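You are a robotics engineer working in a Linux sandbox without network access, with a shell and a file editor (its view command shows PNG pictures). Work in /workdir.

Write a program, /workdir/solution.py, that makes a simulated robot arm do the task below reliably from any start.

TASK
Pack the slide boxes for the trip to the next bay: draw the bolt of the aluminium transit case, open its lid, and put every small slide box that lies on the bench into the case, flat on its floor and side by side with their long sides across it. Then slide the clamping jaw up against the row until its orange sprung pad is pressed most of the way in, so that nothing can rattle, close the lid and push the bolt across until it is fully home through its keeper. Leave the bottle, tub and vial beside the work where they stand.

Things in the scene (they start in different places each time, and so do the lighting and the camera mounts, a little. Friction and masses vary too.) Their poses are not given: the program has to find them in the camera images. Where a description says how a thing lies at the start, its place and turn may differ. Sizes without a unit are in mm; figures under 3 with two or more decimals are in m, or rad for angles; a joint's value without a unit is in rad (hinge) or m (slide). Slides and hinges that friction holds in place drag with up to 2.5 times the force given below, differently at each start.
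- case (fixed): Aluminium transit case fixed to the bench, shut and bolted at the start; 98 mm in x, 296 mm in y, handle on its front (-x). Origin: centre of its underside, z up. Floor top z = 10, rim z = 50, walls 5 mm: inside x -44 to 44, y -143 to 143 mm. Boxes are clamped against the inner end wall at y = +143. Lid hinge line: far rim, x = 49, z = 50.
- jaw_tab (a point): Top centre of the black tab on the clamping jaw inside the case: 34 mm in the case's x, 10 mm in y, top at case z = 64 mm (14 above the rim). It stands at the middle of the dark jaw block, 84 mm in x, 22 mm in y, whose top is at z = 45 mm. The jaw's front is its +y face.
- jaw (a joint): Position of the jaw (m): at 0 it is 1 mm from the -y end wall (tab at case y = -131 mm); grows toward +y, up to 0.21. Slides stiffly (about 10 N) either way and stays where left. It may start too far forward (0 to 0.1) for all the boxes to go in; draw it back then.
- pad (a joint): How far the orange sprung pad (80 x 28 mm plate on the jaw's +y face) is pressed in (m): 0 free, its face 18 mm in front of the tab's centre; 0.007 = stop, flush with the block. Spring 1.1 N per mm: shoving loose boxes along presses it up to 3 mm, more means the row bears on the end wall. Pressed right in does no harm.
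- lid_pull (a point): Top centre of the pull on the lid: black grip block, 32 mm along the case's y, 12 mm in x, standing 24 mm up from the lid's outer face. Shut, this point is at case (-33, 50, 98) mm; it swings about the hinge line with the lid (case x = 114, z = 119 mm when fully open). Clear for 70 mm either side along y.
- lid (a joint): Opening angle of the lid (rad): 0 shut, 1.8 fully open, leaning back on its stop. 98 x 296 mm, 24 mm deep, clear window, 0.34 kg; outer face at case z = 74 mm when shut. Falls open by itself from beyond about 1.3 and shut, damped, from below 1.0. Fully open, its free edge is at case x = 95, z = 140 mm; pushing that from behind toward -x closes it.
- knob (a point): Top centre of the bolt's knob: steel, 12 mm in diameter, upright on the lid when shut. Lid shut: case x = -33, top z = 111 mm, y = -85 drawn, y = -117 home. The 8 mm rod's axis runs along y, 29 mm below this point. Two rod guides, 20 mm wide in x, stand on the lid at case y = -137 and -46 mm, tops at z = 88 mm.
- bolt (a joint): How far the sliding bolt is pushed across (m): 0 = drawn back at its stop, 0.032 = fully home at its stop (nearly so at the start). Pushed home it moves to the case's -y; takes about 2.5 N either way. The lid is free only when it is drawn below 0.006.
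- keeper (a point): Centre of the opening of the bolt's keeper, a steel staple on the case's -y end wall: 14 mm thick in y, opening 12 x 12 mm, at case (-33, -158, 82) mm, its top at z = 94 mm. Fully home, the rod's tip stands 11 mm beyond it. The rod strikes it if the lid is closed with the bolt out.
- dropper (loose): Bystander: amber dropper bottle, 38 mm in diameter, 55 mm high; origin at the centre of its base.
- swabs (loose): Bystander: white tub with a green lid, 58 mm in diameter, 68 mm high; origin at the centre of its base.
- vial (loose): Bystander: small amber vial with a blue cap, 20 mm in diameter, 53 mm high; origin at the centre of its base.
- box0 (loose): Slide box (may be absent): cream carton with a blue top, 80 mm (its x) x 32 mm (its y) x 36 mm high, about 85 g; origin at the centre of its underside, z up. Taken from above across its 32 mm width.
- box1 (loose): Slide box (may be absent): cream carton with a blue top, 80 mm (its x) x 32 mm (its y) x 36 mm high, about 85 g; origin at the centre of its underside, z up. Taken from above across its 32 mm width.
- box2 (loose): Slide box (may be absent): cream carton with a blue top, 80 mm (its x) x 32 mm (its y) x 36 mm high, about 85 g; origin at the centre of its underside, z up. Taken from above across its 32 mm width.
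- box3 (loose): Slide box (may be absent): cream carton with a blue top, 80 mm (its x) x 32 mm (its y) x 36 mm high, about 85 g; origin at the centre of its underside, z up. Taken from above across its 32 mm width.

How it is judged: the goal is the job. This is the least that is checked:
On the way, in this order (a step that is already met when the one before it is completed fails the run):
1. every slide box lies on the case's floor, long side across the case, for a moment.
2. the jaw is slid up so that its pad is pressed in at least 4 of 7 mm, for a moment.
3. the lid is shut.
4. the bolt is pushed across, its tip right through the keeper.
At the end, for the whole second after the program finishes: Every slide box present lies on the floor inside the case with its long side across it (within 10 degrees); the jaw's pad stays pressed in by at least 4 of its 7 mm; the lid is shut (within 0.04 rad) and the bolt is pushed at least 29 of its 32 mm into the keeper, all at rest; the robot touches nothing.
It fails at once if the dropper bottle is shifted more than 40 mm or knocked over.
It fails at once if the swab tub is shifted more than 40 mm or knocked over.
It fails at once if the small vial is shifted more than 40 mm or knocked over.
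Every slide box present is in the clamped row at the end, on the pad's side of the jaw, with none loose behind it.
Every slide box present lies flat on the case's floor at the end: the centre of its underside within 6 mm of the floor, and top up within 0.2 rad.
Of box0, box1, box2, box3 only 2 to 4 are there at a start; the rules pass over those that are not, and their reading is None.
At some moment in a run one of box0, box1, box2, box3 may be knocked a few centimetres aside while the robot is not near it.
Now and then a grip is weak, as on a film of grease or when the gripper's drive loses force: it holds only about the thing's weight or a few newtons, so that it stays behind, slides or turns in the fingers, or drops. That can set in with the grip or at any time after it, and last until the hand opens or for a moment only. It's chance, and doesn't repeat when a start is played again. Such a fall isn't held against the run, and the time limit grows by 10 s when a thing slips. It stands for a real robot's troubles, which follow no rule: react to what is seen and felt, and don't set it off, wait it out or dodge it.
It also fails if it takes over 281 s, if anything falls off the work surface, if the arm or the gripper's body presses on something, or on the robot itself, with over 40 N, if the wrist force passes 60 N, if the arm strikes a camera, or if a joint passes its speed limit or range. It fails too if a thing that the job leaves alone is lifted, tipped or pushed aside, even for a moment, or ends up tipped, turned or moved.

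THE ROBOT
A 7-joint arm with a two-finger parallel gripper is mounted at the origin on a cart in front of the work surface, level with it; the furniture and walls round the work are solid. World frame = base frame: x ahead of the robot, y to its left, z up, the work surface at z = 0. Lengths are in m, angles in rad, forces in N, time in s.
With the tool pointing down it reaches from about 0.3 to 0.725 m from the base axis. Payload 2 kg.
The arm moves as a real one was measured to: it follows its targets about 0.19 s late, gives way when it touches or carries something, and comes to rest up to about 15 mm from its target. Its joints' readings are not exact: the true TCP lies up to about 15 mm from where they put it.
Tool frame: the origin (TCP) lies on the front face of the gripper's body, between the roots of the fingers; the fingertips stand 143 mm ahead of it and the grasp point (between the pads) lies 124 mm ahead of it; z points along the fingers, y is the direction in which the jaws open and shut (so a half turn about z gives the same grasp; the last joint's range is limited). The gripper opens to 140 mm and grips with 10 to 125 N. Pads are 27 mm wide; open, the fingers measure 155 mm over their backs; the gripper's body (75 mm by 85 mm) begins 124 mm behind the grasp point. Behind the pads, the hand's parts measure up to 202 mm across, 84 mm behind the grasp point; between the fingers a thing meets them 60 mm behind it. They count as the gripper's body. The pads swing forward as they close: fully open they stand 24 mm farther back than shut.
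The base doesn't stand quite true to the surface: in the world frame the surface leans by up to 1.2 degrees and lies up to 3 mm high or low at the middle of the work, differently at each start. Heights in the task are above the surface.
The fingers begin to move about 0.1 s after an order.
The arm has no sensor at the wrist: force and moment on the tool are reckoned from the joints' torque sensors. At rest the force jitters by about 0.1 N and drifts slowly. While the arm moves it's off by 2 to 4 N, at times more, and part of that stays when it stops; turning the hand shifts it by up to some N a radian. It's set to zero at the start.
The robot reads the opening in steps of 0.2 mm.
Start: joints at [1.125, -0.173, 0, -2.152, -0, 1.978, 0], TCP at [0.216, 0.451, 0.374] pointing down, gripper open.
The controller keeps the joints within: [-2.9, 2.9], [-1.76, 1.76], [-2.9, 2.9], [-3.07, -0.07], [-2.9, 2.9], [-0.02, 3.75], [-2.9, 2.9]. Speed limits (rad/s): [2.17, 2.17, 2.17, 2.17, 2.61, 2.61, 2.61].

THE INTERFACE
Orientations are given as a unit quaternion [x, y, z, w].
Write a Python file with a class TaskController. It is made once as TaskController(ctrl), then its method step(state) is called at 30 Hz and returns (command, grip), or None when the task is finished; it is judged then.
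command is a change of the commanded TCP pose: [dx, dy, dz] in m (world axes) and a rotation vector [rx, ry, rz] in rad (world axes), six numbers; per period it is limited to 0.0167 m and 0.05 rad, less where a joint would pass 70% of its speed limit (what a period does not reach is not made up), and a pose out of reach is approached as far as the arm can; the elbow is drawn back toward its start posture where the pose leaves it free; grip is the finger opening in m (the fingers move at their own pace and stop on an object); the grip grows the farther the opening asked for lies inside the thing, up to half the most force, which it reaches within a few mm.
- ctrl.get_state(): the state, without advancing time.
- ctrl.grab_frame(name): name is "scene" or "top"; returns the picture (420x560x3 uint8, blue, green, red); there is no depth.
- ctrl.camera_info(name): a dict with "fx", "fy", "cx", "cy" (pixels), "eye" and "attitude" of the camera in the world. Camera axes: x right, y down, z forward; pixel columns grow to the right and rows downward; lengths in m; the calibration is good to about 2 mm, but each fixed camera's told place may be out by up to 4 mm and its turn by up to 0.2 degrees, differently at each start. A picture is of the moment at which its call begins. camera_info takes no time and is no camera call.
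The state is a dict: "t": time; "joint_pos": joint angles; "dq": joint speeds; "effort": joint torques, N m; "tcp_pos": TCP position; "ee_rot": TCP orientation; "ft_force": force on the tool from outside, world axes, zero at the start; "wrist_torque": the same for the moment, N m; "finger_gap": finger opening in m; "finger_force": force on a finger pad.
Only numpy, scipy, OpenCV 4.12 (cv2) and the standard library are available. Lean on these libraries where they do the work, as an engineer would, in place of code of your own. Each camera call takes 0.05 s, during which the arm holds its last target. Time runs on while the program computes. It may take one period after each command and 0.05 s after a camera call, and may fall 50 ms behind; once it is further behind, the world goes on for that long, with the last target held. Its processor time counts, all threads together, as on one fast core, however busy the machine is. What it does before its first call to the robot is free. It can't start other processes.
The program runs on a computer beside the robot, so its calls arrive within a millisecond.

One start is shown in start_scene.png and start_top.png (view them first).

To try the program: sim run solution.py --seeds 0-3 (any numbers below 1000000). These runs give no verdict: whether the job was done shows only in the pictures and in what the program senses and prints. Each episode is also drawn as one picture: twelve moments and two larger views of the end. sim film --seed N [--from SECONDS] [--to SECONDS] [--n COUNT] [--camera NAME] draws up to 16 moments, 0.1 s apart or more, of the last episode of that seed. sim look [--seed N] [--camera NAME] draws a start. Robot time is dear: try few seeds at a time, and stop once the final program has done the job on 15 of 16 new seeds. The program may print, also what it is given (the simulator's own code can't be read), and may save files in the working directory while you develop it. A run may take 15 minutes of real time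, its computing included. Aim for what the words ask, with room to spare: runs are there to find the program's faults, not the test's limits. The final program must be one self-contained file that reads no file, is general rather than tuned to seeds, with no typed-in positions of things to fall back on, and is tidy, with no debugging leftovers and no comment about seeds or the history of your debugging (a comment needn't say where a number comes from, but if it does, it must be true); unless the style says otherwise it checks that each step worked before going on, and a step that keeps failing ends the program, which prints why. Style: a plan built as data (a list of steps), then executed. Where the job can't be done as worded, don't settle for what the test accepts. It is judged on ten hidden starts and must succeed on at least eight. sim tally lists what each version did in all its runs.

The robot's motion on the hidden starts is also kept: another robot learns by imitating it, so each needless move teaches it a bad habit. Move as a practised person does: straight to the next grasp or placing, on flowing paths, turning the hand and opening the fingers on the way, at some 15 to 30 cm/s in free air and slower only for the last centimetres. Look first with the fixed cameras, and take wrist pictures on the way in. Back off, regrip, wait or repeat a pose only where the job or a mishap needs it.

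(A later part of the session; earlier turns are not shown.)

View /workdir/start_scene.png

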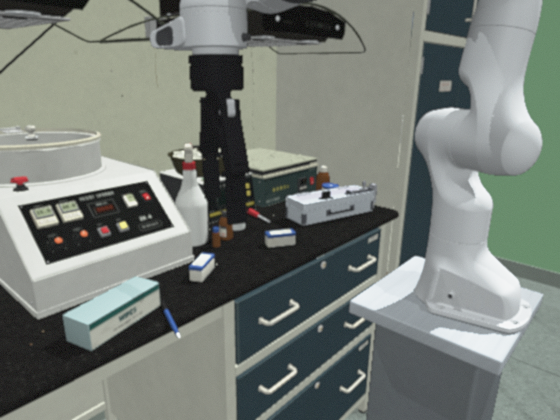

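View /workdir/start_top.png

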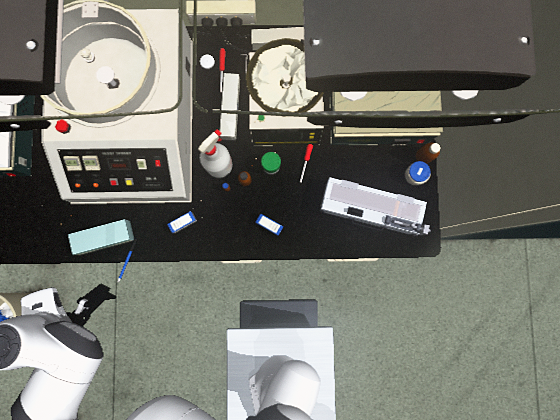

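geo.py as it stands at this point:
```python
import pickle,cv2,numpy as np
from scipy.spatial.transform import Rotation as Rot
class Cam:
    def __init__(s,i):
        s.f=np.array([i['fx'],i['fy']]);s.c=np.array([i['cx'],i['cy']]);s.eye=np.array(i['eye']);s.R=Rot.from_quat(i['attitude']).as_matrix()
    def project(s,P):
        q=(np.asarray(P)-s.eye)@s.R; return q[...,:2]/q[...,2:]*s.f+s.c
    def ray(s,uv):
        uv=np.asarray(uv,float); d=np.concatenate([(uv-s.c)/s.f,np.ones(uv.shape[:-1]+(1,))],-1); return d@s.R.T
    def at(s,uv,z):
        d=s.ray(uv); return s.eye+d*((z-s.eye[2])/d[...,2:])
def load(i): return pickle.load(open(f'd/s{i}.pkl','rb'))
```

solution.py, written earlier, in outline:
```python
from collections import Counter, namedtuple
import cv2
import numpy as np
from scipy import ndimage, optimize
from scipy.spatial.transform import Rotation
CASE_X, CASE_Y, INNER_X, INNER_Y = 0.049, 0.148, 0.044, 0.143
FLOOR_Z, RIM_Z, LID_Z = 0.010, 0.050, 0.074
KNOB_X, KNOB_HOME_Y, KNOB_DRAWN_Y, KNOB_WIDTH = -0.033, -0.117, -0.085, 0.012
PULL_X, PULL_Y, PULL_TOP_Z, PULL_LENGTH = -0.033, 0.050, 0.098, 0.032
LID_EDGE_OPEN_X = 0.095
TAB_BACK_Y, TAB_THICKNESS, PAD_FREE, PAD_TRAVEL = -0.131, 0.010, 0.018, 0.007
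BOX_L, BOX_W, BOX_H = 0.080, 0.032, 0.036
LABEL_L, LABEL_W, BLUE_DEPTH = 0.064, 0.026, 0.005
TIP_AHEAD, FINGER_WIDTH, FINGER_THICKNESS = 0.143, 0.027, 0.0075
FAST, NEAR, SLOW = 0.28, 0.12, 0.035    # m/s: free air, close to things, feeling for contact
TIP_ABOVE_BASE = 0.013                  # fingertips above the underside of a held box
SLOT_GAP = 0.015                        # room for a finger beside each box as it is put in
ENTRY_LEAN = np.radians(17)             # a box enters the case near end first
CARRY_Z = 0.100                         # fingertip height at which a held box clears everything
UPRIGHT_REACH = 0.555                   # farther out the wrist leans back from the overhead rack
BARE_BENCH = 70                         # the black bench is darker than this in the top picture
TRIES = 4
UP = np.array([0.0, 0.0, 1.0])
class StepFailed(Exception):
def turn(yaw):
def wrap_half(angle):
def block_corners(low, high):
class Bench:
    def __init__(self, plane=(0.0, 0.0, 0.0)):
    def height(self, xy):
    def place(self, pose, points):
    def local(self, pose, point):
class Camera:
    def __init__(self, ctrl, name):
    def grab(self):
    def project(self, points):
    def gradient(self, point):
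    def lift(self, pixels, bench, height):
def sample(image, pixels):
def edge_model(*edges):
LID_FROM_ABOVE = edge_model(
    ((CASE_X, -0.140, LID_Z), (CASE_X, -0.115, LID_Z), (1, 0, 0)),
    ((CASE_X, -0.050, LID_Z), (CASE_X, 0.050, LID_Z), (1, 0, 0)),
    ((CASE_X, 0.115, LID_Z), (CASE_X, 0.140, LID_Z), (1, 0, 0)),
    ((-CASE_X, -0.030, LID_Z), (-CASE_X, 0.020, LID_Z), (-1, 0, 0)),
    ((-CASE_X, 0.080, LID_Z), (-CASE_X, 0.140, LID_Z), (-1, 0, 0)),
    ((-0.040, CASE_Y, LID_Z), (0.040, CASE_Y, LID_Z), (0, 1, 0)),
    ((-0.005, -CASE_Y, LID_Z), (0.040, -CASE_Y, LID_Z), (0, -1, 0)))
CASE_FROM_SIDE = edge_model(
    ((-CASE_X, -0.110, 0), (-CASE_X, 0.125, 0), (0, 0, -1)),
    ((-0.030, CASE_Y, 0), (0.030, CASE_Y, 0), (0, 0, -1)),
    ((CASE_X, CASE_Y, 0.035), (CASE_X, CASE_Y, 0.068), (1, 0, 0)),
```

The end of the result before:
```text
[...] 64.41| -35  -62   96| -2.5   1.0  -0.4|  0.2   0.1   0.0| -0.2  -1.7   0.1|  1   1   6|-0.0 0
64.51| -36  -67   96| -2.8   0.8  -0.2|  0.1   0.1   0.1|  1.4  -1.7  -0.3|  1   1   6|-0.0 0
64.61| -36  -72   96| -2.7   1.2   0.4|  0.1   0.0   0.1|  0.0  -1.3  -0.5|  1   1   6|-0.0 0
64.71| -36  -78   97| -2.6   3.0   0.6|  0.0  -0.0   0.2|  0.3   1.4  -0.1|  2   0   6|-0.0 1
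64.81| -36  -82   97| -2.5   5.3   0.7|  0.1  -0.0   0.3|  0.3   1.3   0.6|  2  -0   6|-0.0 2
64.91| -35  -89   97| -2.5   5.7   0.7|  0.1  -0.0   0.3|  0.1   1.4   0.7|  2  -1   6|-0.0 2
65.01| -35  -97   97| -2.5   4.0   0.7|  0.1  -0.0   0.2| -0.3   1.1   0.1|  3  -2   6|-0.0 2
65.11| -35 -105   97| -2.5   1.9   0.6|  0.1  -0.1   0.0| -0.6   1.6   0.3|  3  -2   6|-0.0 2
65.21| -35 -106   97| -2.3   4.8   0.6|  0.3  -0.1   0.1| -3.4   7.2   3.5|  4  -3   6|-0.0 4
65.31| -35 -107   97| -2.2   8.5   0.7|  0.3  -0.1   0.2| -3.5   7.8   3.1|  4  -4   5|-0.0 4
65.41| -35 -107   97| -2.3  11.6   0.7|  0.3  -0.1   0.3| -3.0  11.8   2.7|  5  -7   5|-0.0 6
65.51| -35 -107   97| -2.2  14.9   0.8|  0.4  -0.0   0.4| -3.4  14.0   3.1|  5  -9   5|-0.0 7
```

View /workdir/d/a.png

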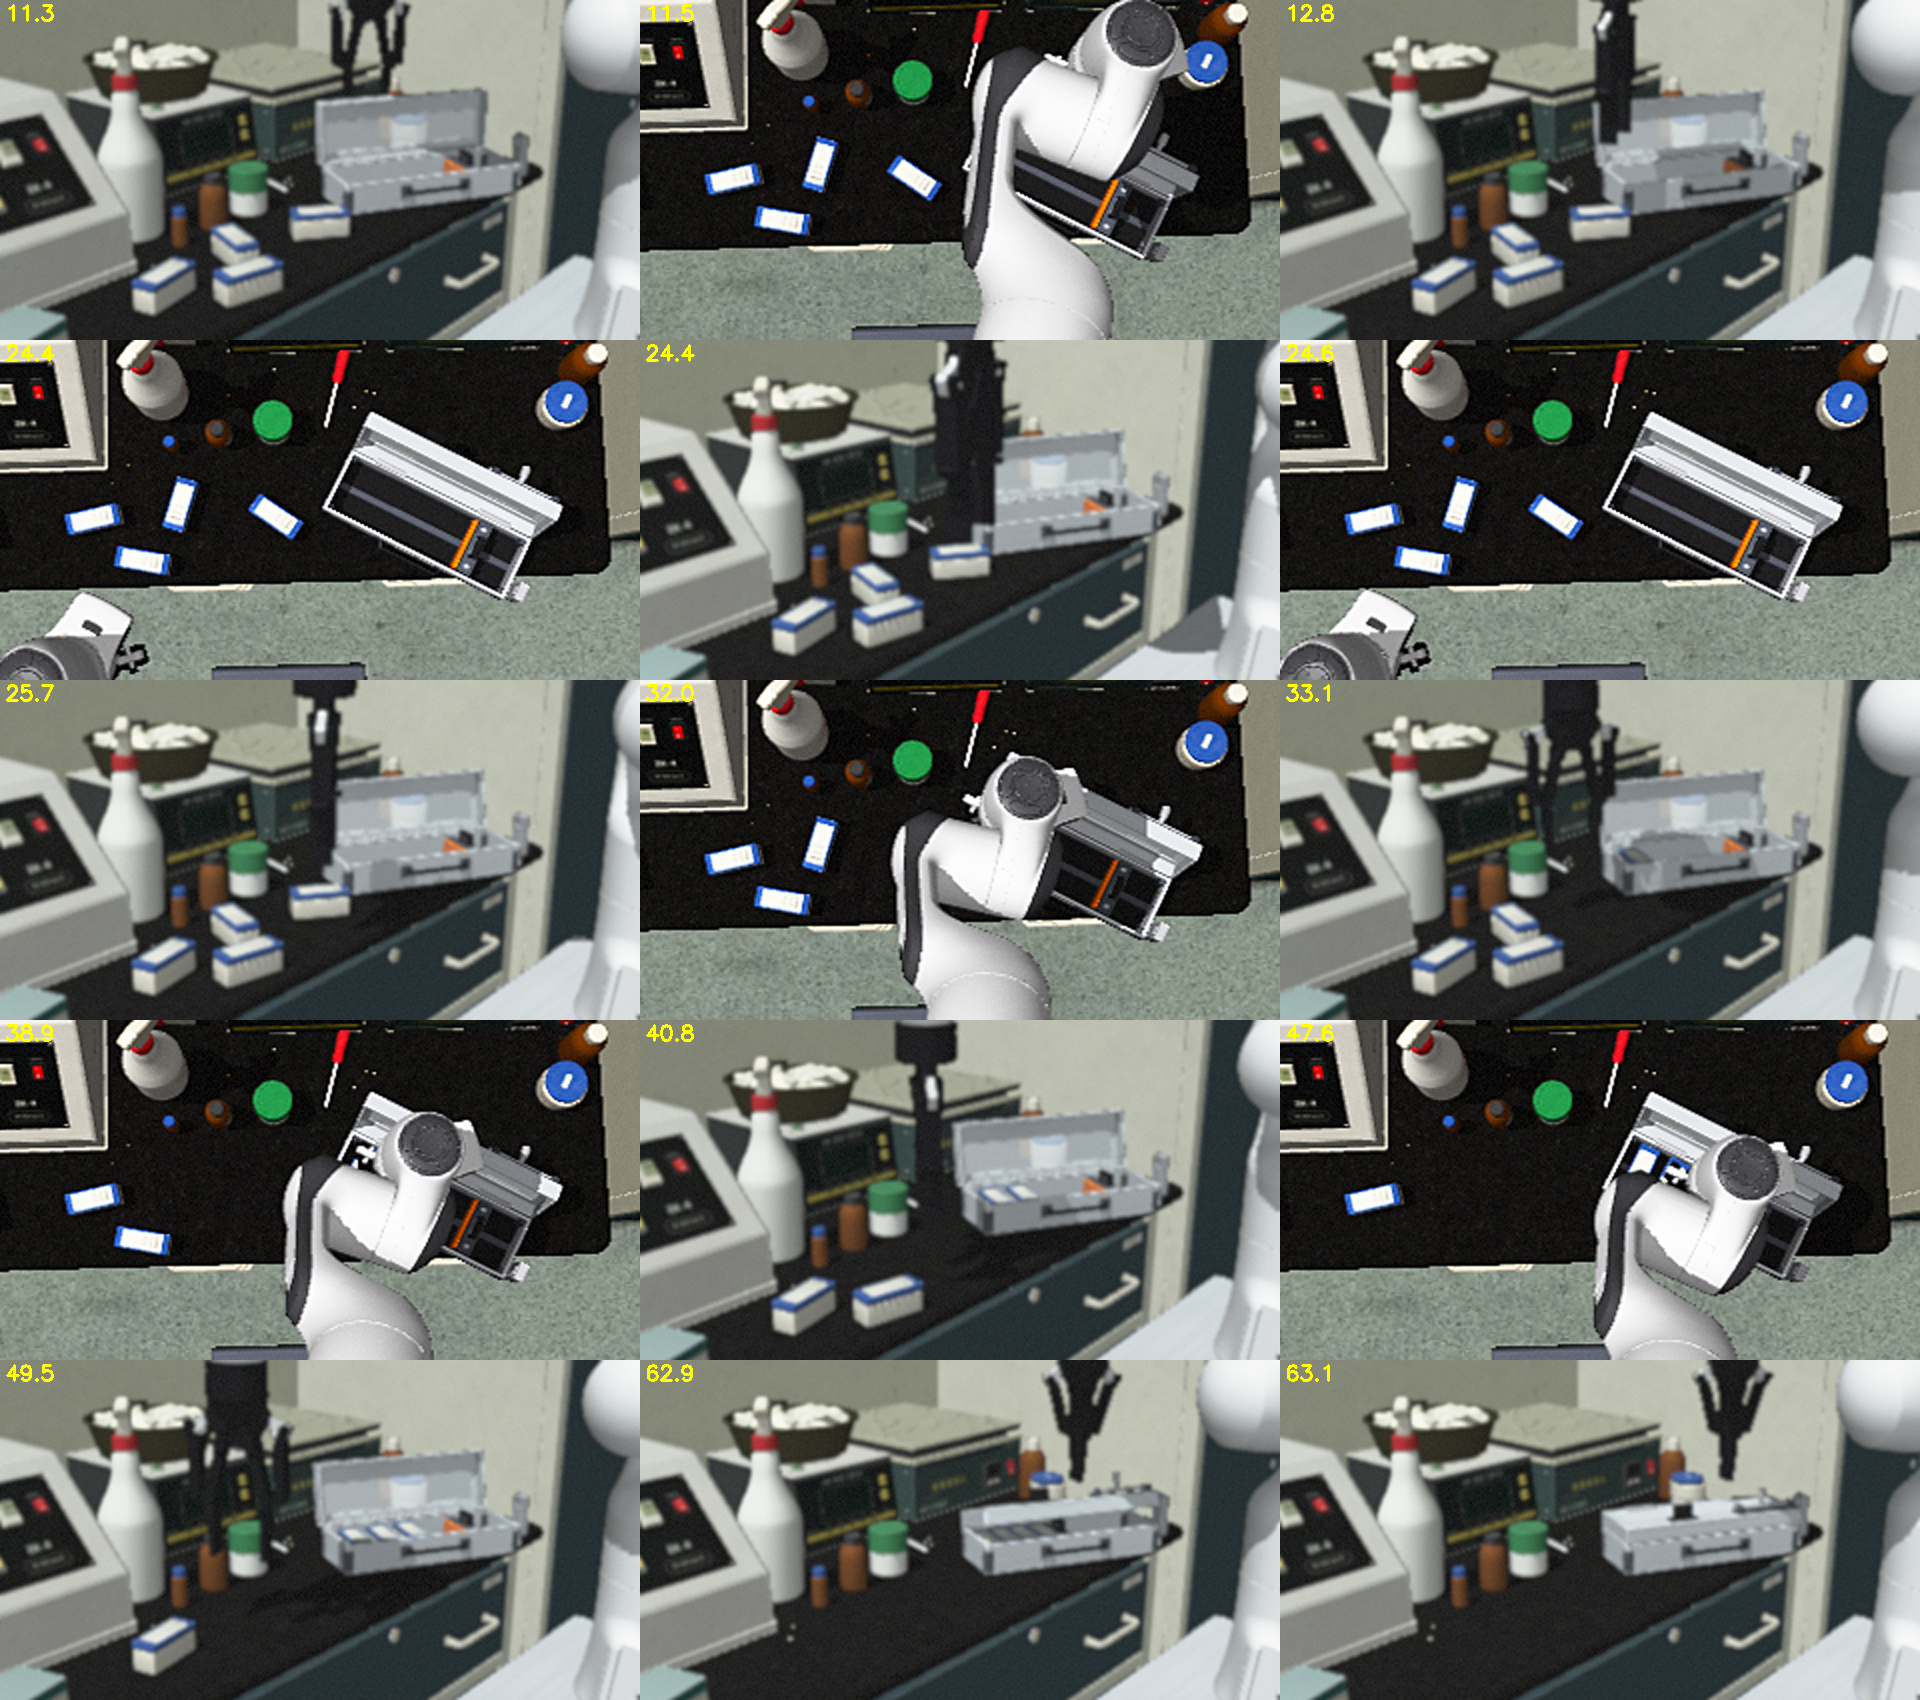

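```bash
cd /workdir; cat > a6.py <<'E'
from geo import *
import solution as S
from scipy.interpolate import interp1d
from scipy.spatial.transform import Slerp
np.set_printoptions(precision=4,suppress=True,linewidth=200)
A=[];B=[]
for k in('58f802','cde6ce','4c529c','9953be'):
    log=pickle.load(open(f'd/r_{k}.pkl','rb'))['log'];g=lambda k:np.array([l[k] for l in log]);t=g('t');tt=np.clip(t-.15,t[0],t[-1])
    Rc=Slerp(t,Rot.from_quat(g('sr')))(tt);R=Rot.from_quat(g('tr'))
    e=np.c_[interp1d(t,g('sp'),axis=0)(tt)+Rc.apply([0,0,.143])-g('w'),(Rc*R.inv()).as_rotvec()];dq=g('dq');J=np.array([S.tip_jacobian(q) for q in g('q')])
    ok=(np.abs(dq).max(1)>.05)&((g('ff')<.5)|(g('gap')>.025)&(g('ff')>50));W=np.array([1,1,1,.15,.15,.1])
    A.append((np.concatenate([J*np.tanh(dq/.015)[:,None],J*dq[:,None]],2)*W[:,None])[ok]);B.append((e*W)[ok])
A,B=np.concatenate(A),np.concatenate(B);x=np.linalg.lstsq(A.reshape(-1,14),B.ravel(),rcond=None)[0];print(x.reshape(2,7),(A@x-B).std(0)*1e3,(A@np.r_[S.Arm.STICTION,S.Arm.DRAG]-B).std(0)*1e3)
E
python3 a6.py
```

```text
[[0.0017 0.0014 0.0025 0.0016 0.0173 0.0091 0.016 ]
 [0.0567 0.1249 0.0605 0.119  0.0548 0.1271 0.0742]] [4.022  3.4615 4.3396 1.5342 1.9233 1.0233] [5.1564 4.3536 4.3456 1.8371 1.8469 0.9987]
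```

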